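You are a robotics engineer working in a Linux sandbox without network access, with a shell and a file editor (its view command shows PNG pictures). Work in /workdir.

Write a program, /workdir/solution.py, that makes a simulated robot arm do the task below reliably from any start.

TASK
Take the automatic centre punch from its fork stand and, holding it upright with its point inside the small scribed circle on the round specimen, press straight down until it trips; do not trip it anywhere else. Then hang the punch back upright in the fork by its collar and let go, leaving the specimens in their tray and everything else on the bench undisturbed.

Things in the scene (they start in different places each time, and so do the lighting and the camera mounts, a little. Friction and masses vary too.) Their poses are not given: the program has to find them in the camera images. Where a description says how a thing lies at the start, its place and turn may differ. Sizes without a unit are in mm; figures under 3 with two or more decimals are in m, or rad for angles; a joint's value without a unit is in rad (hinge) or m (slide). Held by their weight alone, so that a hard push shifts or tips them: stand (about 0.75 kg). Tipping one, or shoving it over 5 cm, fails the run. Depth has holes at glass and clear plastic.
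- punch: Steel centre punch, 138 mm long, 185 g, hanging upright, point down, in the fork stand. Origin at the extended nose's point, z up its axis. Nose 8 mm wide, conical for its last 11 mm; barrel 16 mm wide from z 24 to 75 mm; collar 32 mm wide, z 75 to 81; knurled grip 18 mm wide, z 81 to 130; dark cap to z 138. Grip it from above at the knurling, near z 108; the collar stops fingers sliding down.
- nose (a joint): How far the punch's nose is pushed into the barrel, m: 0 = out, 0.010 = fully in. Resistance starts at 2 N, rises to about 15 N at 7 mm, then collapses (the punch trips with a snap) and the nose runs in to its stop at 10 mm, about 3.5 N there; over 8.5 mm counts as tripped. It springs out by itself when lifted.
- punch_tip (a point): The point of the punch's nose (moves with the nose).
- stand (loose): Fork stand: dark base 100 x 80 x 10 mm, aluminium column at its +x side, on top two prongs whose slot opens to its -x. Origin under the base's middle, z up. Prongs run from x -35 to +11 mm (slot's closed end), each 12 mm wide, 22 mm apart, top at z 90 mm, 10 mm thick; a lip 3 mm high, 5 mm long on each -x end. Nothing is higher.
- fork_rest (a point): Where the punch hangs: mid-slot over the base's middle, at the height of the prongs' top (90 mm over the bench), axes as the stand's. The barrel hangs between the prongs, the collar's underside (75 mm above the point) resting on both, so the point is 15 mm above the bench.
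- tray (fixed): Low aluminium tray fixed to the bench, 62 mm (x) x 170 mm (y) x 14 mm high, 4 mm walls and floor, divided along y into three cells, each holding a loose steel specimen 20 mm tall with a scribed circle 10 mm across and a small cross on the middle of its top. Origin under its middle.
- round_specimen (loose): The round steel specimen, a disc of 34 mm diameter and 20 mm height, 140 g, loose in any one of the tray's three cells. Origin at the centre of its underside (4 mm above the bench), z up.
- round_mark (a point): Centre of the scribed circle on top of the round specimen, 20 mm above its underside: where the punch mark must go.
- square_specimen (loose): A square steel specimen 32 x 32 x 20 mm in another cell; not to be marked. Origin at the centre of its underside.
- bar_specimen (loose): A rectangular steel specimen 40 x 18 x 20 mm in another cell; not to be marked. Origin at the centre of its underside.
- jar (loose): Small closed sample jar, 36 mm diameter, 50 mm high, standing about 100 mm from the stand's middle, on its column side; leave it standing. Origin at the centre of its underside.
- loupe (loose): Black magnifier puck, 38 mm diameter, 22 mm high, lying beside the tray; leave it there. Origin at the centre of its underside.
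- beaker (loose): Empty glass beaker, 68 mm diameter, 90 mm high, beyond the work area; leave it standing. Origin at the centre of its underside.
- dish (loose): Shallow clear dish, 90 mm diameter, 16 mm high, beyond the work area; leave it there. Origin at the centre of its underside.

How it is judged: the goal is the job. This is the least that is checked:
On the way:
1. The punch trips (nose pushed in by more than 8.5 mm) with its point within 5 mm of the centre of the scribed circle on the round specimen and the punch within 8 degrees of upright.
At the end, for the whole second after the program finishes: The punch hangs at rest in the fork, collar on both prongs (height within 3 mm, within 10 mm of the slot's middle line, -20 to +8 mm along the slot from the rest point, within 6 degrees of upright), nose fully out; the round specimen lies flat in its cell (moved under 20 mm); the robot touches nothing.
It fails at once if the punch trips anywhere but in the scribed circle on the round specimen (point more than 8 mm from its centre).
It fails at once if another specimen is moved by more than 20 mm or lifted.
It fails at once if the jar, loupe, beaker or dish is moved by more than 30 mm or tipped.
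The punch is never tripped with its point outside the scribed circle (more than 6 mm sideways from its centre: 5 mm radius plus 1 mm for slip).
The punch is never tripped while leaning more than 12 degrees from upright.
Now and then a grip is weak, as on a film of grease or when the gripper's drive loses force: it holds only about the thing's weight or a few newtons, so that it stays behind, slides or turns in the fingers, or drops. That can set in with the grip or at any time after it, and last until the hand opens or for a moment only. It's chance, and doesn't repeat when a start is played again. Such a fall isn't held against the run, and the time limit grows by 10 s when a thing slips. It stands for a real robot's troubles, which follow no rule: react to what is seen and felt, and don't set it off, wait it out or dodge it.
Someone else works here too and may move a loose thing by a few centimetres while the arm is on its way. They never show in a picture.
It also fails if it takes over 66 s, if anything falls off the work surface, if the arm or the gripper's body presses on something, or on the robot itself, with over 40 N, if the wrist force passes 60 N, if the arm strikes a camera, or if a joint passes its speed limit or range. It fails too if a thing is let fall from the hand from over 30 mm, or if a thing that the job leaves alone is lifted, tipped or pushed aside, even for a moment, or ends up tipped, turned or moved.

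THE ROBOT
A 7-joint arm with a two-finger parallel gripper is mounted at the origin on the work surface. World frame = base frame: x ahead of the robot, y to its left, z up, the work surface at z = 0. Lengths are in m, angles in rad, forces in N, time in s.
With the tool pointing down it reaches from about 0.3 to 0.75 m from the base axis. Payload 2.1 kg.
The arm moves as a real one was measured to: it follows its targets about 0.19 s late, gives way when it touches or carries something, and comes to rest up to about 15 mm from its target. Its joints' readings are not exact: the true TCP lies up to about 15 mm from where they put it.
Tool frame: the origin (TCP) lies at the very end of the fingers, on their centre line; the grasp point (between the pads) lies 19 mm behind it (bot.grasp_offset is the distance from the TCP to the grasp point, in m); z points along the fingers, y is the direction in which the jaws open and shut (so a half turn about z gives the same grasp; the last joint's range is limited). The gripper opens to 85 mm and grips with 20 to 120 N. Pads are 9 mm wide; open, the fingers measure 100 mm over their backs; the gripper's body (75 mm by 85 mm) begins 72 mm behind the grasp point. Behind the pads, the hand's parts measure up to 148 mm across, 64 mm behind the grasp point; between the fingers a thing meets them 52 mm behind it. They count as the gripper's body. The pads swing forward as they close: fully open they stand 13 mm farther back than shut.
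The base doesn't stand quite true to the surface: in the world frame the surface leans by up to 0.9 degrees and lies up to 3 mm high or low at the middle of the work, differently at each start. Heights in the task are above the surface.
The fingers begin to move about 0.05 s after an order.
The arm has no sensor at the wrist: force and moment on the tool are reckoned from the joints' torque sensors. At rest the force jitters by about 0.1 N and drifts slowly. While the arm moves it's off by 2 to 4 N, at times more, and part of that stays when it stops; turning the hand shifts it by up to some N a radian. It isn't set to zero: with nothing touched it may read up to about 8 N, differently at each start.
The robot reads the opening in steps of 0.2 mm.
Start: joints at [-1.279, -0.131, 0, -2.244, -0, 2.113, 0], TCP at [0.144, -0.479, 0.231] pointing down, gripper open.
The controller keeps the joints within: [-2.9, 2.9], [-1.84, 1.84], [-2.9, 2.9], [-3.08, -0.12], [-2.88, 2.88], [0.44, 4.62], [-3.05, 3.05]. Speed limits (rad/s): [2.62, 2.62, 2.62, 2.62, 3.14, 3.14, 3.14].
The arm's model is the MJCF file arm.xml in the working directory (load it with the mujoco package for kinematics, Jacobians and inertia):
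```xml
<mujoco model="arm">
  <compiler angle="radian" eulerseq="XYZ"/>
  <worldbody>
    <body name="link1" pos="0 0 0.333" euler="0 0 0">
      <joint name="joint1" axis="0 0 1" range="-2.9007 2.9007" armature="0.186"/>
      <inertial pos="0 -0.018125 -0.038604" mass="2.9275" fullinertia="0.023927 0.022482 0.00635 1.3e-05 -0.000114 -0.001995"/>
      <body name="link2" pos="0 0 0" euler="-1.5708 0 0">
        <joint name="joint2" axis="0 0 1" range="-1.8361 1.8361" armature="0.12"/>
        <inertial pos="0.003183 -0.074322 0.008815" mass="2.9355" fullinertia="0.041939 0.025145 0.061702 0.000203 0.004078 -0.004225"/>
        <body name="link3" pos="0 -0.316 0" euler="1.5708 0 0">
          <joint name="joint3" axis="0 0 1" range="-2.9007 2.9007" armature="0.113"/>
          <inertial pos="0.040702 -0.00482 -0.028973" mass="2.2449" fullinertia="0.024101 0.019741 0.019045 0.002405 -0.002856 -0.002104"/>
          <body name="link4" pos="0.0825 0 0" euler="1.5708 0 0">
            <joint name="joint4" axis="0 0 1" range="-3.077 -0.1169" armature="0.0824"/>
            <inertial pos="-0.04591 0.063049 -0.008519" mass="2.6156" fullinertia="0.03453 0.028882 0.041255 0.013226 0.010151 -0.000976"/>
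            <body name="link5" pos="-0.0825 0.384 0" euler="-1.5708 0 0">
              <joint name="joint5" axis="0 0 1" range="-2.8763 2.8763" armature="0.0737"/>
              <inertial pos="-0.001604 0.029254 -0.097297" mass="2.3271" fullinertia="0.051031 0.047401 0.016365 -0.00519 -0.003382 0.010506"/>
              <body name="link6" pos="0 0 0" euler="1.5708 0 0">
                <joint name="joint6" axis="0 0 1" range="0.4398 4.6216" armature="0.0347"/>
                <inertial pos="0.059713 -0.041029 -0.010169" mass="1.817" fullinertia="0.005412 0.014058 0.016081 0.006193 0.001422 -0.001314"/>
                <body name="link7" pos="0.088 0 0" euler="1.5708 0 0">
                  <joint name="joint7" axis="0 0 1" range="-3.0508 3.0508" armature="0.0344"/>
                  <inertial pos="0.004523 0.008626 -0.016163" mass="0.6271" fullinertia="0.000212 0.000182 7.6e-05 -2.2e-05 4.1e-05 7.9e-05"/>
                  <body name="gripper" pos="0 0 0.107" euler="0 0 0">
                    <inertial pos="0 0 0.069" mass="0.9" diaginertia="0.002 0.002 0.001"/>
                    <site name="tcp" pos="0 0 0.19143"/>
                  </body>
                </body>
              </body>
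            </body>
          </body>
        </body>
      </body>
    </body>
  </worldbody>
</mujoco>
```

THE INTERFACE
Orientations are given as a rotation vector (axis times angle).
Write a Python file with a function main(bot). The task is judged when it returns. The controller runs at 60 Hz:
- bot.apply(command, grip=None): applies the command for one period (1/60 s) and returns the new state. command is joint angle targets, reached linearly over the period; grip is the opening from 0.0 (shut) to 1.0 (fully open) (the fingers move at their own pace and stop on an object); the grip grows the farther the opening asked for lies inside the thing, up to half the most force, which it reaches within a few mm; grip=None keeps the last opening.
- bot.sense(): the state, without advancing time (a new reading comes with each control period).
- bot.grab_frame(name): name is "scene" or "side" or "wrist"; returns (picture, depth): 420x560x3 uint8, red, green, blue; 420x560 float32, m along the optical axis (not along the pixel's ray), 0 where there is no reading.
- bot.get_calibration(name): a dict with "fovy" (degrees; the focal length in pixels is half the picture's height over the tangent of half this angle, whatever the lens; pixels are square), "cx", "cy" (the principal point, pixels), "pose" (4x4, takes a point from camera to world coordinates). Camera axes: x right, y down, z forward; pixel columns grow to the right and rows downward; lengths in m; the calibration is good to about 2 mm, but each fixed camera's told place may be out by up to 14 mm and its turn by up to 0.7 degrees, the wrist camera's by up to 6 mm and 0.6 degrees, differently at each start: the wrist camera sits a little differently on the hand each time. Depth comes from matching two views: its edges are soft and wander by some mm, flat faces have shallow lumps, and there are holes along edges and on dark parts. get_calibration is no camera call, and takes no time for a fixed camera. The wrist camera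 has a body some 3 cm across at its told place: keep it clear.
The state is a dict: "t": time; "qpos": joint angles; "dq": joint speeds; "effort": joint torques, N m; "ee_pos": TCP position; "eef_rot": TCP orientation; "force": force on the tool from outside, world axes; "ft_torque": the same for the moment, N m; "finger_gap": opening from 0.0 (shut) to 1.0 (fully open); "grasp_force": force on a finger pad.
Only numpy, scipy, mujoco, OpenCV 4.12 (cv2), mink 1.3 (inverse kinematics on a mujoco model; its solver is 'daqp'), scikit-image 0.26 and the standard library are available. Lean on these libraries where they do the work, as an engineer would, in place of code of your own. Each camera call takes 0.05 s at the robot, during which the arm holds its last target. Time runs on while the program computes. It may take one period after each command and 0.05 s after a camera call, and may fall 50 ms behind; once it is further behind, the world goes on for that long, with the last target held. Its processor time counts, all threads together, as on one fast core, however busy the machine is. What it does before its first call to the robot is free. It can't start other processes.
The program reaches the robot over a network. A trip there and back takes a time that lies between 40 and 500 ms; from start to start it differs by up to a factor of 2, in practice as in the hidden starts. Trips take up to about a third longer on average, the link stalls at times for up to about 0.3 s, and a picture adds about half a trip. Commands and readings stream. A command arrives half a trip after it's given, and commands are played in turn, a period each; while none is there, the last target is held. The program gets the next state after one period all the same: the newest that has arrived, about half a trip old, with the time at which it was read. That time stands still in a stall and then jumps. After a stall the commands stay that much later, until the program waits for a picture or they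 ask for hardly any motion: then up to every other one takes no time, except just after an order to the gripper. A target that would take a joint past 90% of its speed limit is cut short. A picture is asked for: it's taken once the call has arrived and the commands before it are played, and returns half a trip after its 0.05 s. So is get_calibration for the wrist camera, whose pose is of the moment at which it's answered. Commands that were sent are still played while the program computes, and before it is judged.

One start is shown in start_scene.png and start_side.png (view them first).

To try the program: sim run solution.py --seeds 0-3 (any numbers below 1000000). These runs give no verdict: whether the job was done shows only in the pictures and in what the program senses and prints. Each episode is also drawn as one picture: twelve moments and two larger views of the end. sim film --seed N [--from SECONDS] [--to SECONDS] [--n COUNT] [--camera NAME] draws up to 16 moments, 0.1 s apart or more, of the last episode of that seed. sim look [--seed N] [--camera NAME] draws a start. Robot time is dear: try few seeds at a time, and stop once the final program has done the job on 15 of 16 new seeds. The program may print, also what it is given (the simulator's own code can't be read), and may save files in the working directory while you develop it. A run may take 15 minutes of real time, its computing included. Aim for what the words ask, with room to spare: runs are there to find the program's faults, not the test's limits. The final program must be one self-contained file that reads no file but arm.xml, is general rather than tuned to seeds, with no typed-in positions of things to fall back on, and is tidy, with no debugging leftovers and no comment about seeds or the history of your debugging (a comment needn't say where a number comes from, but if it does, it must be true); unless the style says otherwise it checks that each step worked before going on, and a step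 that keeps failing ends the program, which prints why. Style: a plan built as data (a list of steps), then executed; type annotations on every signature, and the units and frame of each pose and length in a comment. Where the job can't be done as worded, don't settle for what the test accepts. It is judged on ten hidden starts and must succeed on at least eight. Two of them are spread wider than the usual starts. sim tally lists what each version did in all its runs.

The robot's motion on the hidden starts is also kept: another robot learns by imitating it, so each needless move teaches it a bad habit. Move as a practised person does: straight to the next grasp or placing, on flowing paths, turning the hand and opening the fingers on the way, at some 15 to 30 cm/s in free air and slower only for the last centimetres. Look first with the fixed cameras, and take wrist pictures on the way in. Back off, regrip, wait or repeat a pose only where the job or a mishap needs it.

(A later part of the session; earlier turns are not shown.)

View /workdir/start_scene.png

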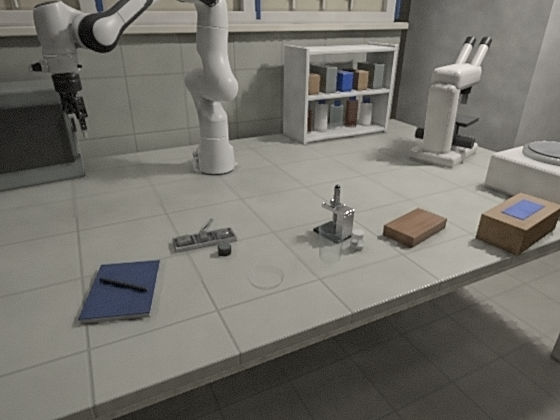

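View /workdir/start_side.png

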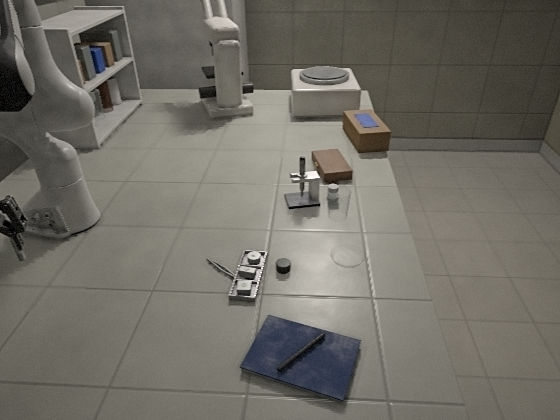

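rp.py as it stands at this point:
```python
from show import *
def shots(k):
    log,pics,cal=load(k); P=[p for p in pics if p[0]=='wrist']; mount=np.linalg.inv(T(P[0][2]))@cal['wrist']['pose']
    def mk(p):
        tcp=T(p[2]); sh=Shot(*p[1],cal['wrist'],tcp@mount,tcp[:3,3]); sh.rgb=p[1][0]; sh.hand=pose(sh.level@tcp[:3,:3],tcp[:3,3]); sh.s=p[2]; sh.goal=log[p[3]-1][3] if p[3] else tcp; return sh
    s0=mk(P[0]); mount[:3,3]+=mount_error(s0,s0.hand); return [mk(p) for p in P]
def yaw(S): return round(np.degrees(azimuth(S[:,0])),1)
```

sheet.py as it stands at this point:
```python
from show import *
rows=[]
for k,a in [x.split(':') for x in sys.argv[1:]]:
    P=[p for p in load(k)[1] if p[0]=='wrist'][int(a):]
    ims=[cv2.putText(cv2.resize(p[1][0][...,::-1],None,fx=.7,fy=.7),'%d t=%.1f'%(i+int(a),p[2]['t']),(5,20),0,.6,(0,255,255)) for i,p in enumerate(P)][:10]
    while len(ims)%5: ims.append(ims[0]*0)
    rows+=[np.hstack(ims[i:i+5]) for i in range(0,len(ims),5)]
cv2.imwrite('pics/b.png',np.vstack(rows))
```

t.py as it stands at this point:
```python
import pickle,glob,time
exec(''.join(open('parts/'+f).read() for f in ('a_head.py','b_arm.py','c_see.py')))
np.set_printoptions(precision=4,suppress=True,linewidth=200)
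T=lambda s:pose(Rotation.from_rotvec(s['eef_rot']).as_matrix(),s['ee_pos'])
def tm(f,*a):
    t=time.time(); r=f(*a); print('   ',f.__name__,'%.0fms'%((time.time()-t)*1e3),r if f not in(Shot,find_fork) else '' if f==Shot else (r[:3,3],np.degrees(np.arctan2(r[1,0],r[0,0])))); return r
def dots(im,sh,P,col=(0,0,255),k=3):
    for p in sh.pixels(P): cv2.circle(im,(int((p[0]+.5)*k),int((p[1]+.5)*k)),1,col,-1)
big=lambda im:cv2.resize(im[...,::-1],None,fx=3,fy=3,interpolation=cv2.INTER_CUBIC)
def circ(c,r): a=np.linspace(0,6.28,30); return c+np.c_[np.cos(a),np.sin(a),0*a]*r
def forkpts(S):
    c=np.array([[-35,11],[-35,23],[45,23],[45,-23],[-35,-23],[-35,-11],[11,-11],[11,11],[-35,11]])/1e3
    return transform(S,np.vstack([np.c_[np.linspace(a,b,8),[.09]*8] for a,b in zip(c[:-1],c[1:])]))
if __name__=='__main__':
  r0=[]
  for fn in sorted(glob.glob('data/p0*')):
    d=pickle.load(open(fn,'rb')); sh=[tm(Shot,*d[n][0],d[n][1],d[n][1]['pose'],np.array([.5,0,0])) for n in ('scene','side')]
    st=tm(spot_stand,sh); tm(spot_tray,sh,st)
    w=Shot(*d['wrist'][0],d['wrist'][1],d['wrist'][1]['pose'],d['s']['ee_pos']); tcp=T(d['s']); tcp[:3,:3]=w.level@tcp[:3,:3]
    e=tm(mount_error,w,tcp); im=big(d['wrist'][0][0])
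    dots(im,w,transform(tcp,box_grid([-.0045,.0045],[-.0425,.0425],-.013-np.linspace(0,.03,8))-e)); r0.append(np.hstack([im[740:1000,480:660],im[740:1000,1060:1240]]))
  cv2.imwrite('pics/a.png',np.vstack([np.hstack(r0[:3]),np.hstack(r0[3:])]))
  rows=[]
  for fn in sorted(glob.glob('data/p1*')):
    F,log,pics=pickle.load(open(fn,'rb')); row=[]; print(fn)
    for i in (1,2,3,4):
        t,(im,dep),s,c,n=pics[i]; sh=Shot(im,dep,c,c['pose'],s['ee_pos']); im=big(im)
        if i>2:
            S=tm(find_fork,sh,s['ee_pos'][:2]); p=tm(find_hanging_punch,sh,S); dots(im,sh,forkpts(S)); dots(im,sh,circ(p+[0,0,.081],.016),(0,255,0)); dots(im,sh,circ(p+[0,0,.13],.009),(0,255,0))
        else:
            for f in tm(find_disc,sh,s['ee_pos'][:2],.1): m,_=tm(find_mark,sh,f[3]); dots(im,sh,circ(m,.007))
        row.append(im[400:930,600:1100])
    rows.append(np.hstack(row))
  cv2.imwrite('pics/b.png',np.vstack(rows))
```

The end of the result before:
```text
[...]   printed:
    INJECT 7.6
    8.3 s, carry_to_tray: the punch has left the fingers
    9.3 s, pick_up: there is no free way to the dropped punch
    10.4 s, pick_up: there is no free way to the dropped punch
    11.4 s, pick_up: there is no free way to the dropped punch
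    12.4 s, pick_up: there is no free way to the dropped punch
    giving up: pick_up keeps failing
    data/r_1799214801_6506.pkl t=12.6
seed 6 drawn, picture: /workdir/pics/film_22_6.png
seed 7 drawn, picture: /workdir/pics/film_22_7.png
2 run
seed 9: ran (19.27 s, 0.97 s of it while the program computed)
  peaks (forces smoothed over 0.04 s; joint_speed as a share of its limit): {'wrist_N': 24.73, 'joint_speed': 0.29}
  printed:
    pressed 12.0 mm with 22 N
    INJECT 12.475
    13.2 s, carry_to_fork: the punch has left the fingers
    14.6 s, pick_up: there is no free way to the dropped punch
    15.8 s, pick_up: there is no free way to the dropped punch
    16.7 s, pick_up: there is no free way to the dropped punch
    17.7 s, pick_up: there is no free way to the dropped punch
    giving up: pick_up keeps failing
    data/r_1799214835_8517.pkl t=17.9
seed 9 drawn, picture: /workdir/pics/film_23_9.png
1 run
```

```bash
cd /workdir; cat > v12.py <<'E'
from rp import *
import t as tt
exec(open('parts/d_job.py').read(),tt.__dict__)
class B:
    grasp_offset=.0187
    def __init__(s,st): s.st=st
    def sense(s): return s.st
for k,i in (('6506',3),('8517',5),('8665',6)):
    sh=shots(k)[i]; j=tt.Job(B(sh.s)); j.shot=sh; j.level=sh.level; j.bench=sh.bench; j.loose=find_lying_punch(sh,sh.hand[:2,3],.35); print(k,j.loose[:3,3],j.loose[:3,2],sh.s['qpos'])
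    pts=tt.clutter(j); ch=box_grid(np.radians([45, 60]), [0.112, 0.122, 0.102], [0.012, 0.007]); print([tt.in_the_way(pts,tt.slanted_grasp(j,*c)) for c in ch])
    for c in ch[[0,6]]:
        g=tt.slanted_grasp(j,*c); ready,rot=transform(g,[0,0,-.06]),g[:3,:3]
        route=[*j.arm.swing(j.arm.goal,j.hand_at(j.at_height(ready,.18),.25,rot)),j.hand_at(ready,.2,rot),j.hand_at(g[:3,3],.14,rot)]
        cf=mink.Configuration(j.arm.model,j.arm.config.q); E=[]
        for goal in j.arm.path(route)[::3]:
            q=j.arm.solve(cf,goal,3*DT); e=j.arm.tcp_task.compute_error(cf); E.append((np.linalg.norm(e[:3]),np.linalg.norm(e[3:])))
        print('  ',np.max(E,0),q.round(2))
plot(curves('8665'),'pics/a.png',1800,190)
E
python v12.py; python sheet.py 8665:1 6506:3 8517:5
```

View /workdir/pics/a.png

View /workdir/pics/b.png

```text
6506 [0.5268 0.0296 0.0034] [-0.954  -0.2438  0.1745] [-0.1668 -0.1513  0.0047 -2.2744  0.0011  2.1511  1.4436]
[0, 0, 0, 0, 0, 0, 0, 0, 0, 0, 0, 0]
   [0.0123 0.0729] [-0.    0.1  -0.   -2.71  2.61  2.82  0.26]
   [0.0039 0.0477] [ 0.21  0.14 -0.01 -2.66  1.82  3.11  1.22]
8517 [0.5317 0.0291 0.0243] [-0.9897 -0.1152 -0.0854] [-0.1014 -0.148  -0.007  -2.278  -0.0217  2.1332  1.5083]
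[0, 0, 0, 0, 0, 0, 0, 0, 0, 0, 0, 0]
   [0.0311 0.1164] [-0.1   0.14  0.   -2.85  2.66  2.4   0.07]
   [0.0116 0.0754] [ 0.03  0.12 -0.   -2.7   2.61  2.83  0.26]
8665 [ 0.4661 -0.0664  0.0084] [-0.9666  0.1867  0.1758] [-0.4813 -0.2861 -0.0048 -2.4123 -0.0211  2.1306  1.3374]
[0, 0, 0, 0, 0, 0, 0, 0, 0, 0, 0, 0]
   [0.0276 0.2049] [ 0.49 -0.06 -0.62 -2.89 -2.5   2.78 -0.4 ]
   [0.0089 0.0618] [-0.31  0.   -0.   -2.81 -1.93  3.08 -1.12]
```

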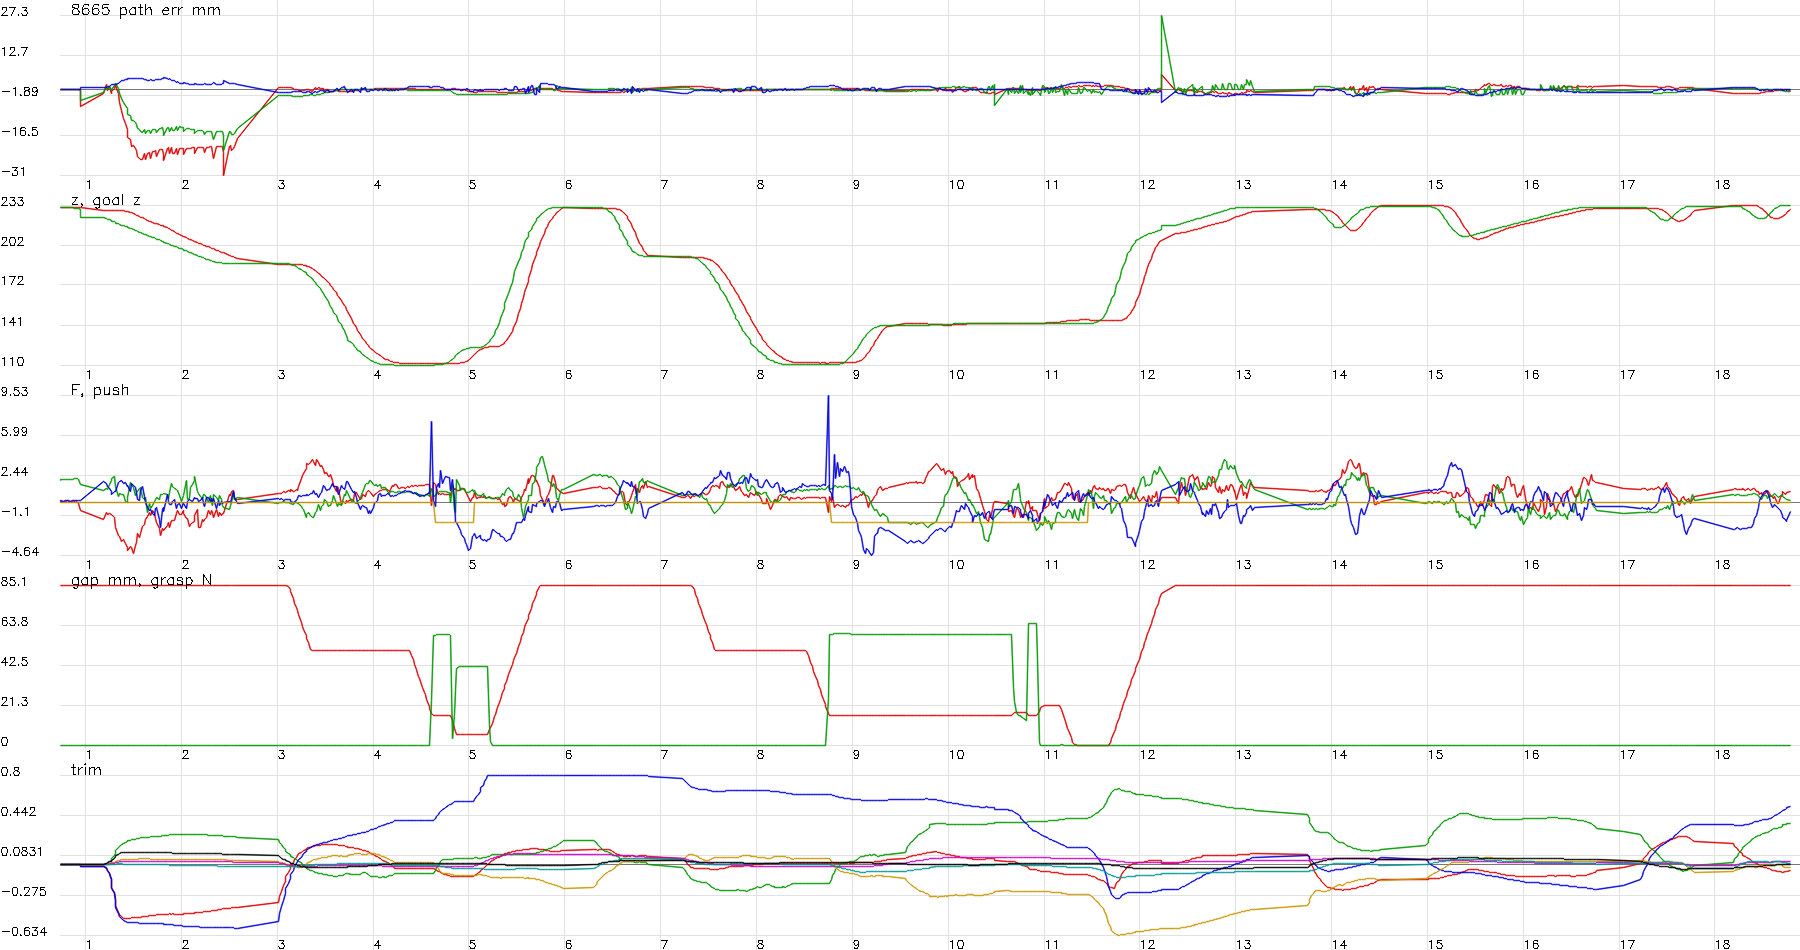

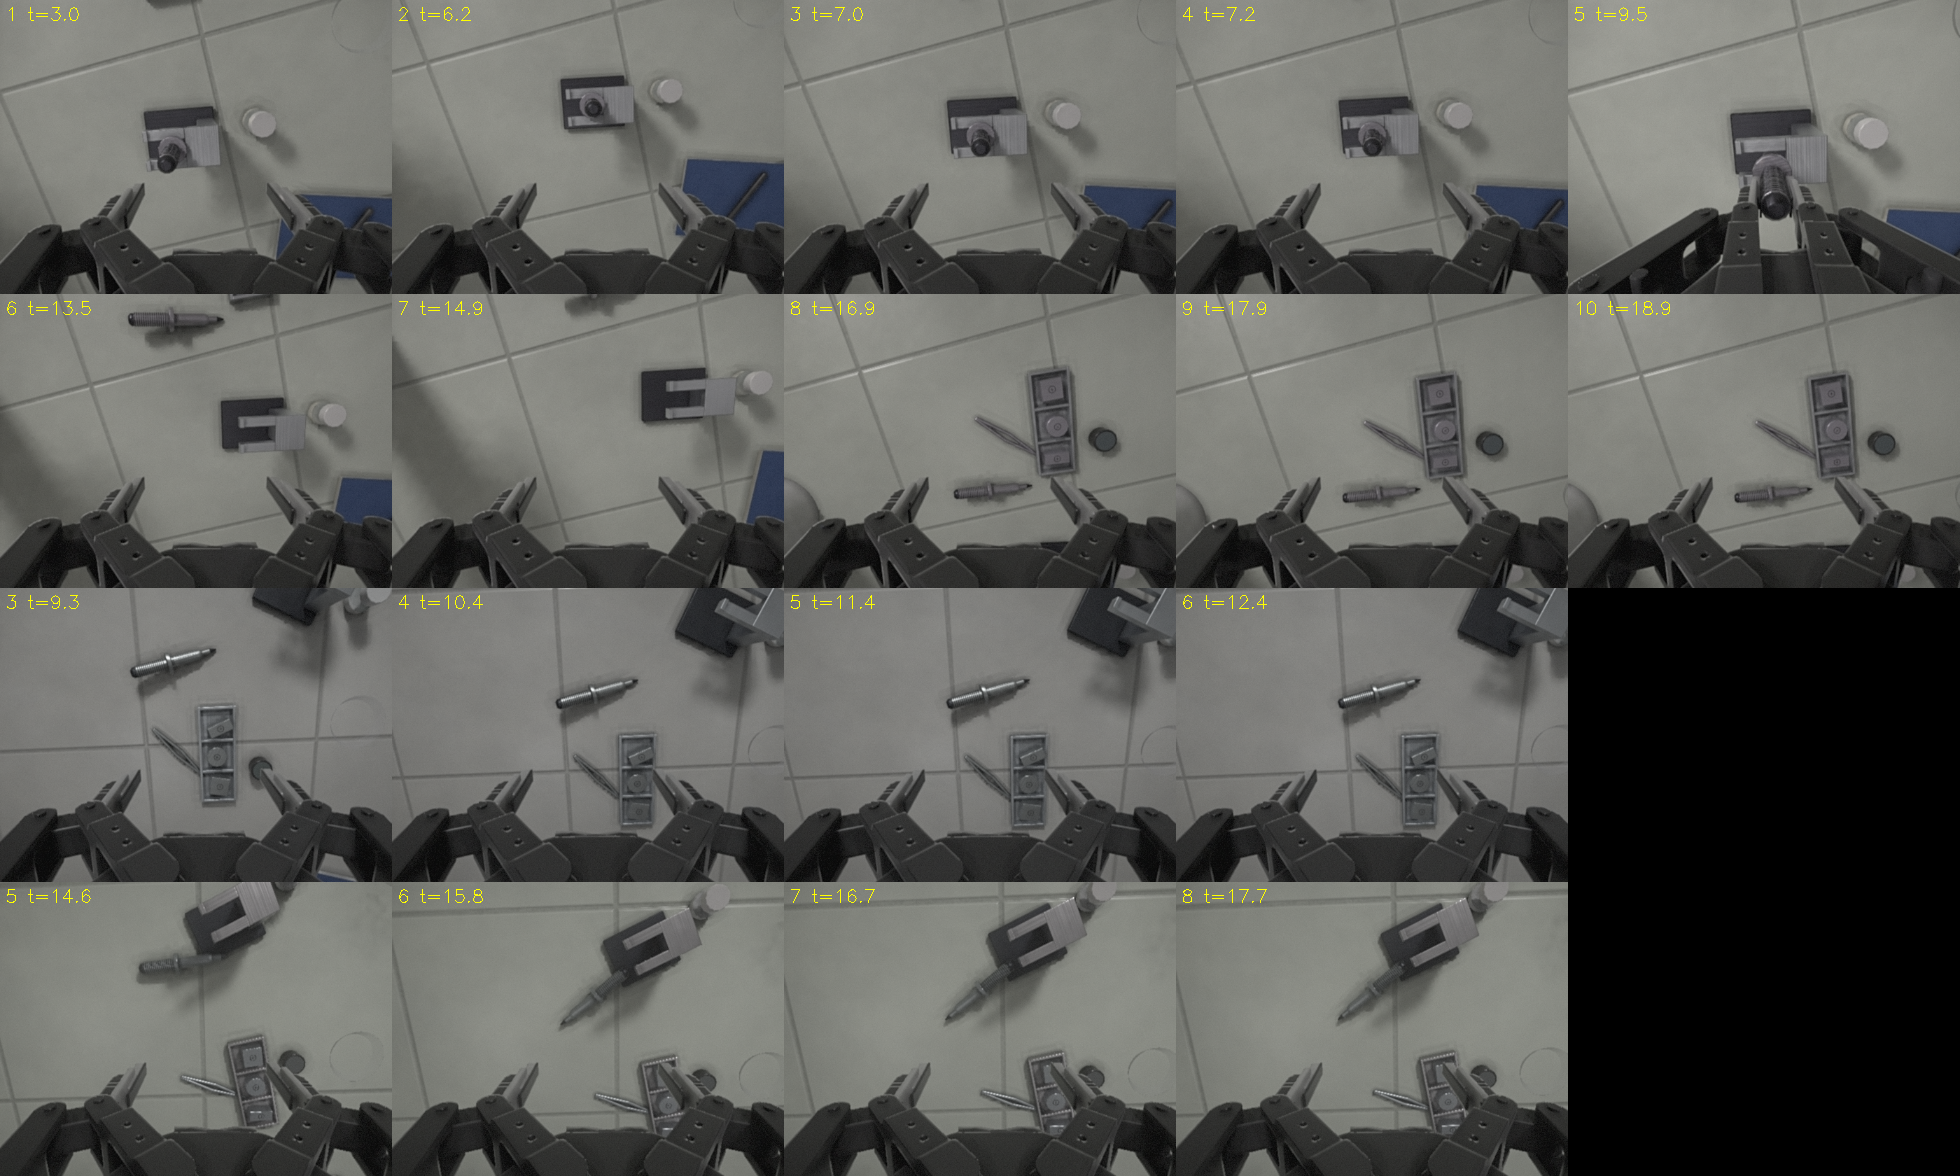

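```bash
cd /workdir; sim film --seed 6 --from 4.2 --to 5.3 --n 12 --camera wrist; cat > v13.py <<'E'
from rp import *
log,pics,cal=load('8665')
for l in log:
    t=l[2]['t']
    if 4.55<t<5.0 or 10.6<t<11: print('%.3f'%t,l[1],'%.1f %.1f'%(l[2]['finger_gap']*85,l[2]['grasp_force']),l[2]['force'].round(1),((l[2]['ee_pos']-l[3][:3,3])*1e3).round(1))
Sh=shots('8665'); print(find_held_punch(Sh[5],Sh[5].hand,np.array([0,-.019,0])))
for i in (1,2,3,4): S=find_fork(Sh[i],Sh[1].hand[:2,3]); print(S[:3,3],yaw(S),find_hanging_punch(Sh[i],S))
E
python v13.py; ls -t pics | head -3
```

```text
picture: /workdir/pics/part_1_6.png
4.558 0.0 24.1 0.0 [1.6 0.7 0.7] [ 0.1 -0.2  1.1]
4.583 0.0 20.5 0.0 [1.6 0.6 0.9] [ 0.  -0.2  1. ]
4.592 0.0 19.2 0.0 [1.6 0.5 0.8] [ 0.  -0.2  1. ]
4.608 0.0 16.9 23.9 [-0.3  1.3  7.2] [-0.  -0.2  1. ]
4.633 0.0 15.9 58.5 [1.7 0.6 0.2] [ 0.1 -0.3  1.2]
4.650 None 15.9 58.5 [ 1.6  0.6 -0.4] [ 0.2 -0.4  1.3]
4.658 None 15.9 58.8 [1.2 0.8 1.4] [ 0.2 -0.4  1.2]
4.683 None 15.9 59.0 [0.7 0.9 1.7] [ 0.2 -0.4  1.1]
4.692 None 15.9 58.9 [0.8 1.  1.3] [ 0.2 -0.4  1.1]
4.708 None 15.9 59.0 [0.7 1.  2.9] [ 0.2 -0.4  0.9]
4.725 None 15.9 59.0 [0.8 1.  1.7] [ 0.2 -0.4  0.7]
4.742 None 15.9 59.0 [0.7 1.  2.2] [ 0.2 -0.4  0.4]
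4.758 None 15.9 59.0 [0.7 1.  2.3] [ 0.2 -0.4 -0. ]
4.783 None 15.9 59.0 [0.7 0.9 2.2] [ 0.2 -0.4 -0.6]
4.800 None 15.9 59.0 [0.7 0.9 2.2] [ 0.2 -0.4 -1.3]
4.808 None 15.9 58.3 [ 0.6 -0.   1.1] [ 0.2 -0.4 -2.2]
4.833 None 13.0 3.2 [1.4 1.5 2. ] [ 0.3 -0.9 -3.2]
4.850 None 8.9 16.0 [ 1.2 -0.6  0.2] [ 0.4 -1.2 -4.4]
4.858 None 7.0 28.8 [ 1.2 -0.9 -1.6] [ 0.4 -1.3 -5.6]
4.875 None 5.8 40.6 [ 1.1  2.  -1.7] [ 0.3 -1.6 -6.7]
4.900 None 5.6 41.6 [ 1.1  1.5 -2.3] [ 0.1 -1.8 -7.7]
4.917 None 5.6 41.6 [ 1.2  1.1 -2.5] [ 0.2 -1.8 -8.5]
4.925 None 5.6 41.6 [ 1.2  1.2 -2.8] [ 0.1 -1.9 -9.2]
4.950 None 5.6 41.6 [ 1.1  1.2 -3.2] [-0.  -1.8 -9.5]
4.967 None 5.6 41.6 [ 1.   1.  -3.6] [-0.2 -1.8 -9.6]
4.975 None 5.6 41.6 [ 0.8  0.9 -3.8] [-0.3 -1.7 -9.7]
4.992 None 5.6 41.6 [ 0.5  0.9 -4.2] [-0.4 -1.7 -9.3]
10.617 None 15.9 58.9 [-0.1 -0.  -0.6] [ -6.4 -40.8   0.1]
10.625 None 15.9 58.9 [-0.   0.2 -0.6] [ -6.7 -42.7   0.1]
10.633 None 15.9 58.9 [-0.8 -0.4 -0.4] [ -6.9 -44.6   0.1]
10.658 None 15.9 58.8 [-0.7  0.1 -0.3] [ -6.4 -42.2   0.1]
10.683 None 16.8 30.8 [-1.1  1.2 -1. ] [ -6.  -40.3   0.1]
10.692 None 17.1 23.2 [-1.3  1.2 -0.3] [ -6.3 -42.5   0.1]
10.717 0.24705882352941178 17.3 17.2 [-0.5  1.1 -0.4] [ -6.1 -41.3   0.1]
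10.733 0.24705882352941178 17.3 15.7 [-0.6  1.7 -0.4] [ -6.4 -42.3   0.2]
10.750 0.24705882352941178 17.3 15.6 [-1.2  0.4 -0.6] [ -6.6 -43.5   0.2]
10.758 0.24705882352941178 17.3 15.2 [-1.4  0.2 -0.8] [ -7.1 -46.3   0.2]
10.775 0.24705882352941178 17.3 14.4 [-1.1 -0.2 -1.3] [ -7.5 -47.8   0.2]
10.783 0.24705882352941178 17.3 14.2 [-1.3 -0.5 -1.1] [ -7.9 -50.6   0.2]
10.817 0.24705882352941178 17.3 13.2 [ 0.1 -0.8 -1.1] [ -7.9 -49.6   0.3]
10.833 0.24705882352941178 15.6 64.6 [-0.1 -1.6 -1.4] [ -8.3 -51.2   0.3]
10.842 0.24705882352941178 15.6 64.4 [ 0.2 -1.3 -1. ] [ -8.8 -54.    0.2]
10.858 0.24705882352941178 15.6 64.4 [-0.6 -1.3 -0.7] [ -9.1 -55.4   0.2]
10.875 0.24705882352941178 15.6 64.4 [-0.3 -1.5 -1.2] [ -9.3 -56.7   0.2]
10.883 0.24705882352941178 15.6 64.4 [-0.7 -1.4 -1.7] [ -9.8 -59.4   0.2]
10.917 0.24705882352941178 15.6 64.4 [-0.7 -2.4 -1.4] [ -9.4 -57.4   0.1]
10.933 0.24705882352941178 16.1 45.5 [-1.1 -2.4 -1.9] [ -9.5 -58.3   0.1]
10.950 0.0 18.0 1.6 [-1.6 -2.1 -1.5] [ -9.6 -59.    0. ]
10.967 None 20.0 0.0 [-1.  -1.8 -1. ] [ -9.6 -59.6   0.1]
10.983 None 20.7 0.0 [-0.8 -2.  -0.8] [ -9.6 -60.    0.1]
[-0.0011 -0.017  -0.0145]
[ 0.4787 -0.2361  0.006 ] -9.8 [ 0.4744 -0.2362  0.0211]
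[ 0.4784 -0.2324  0.0056] -10.9 [ 0.4746 -0.229   0.0206]
[ 0.4788 -0.2325  0.0064] -10.5 [ 0.4752 -0.2299  0.0213]
[ 0.4785 -0.2321  0.0062] -10.5 [ 0.475  -0.2302  0.0213]
part_1_6.png
b.png
a.png
```

View /workdir/pics/part_1_6.png

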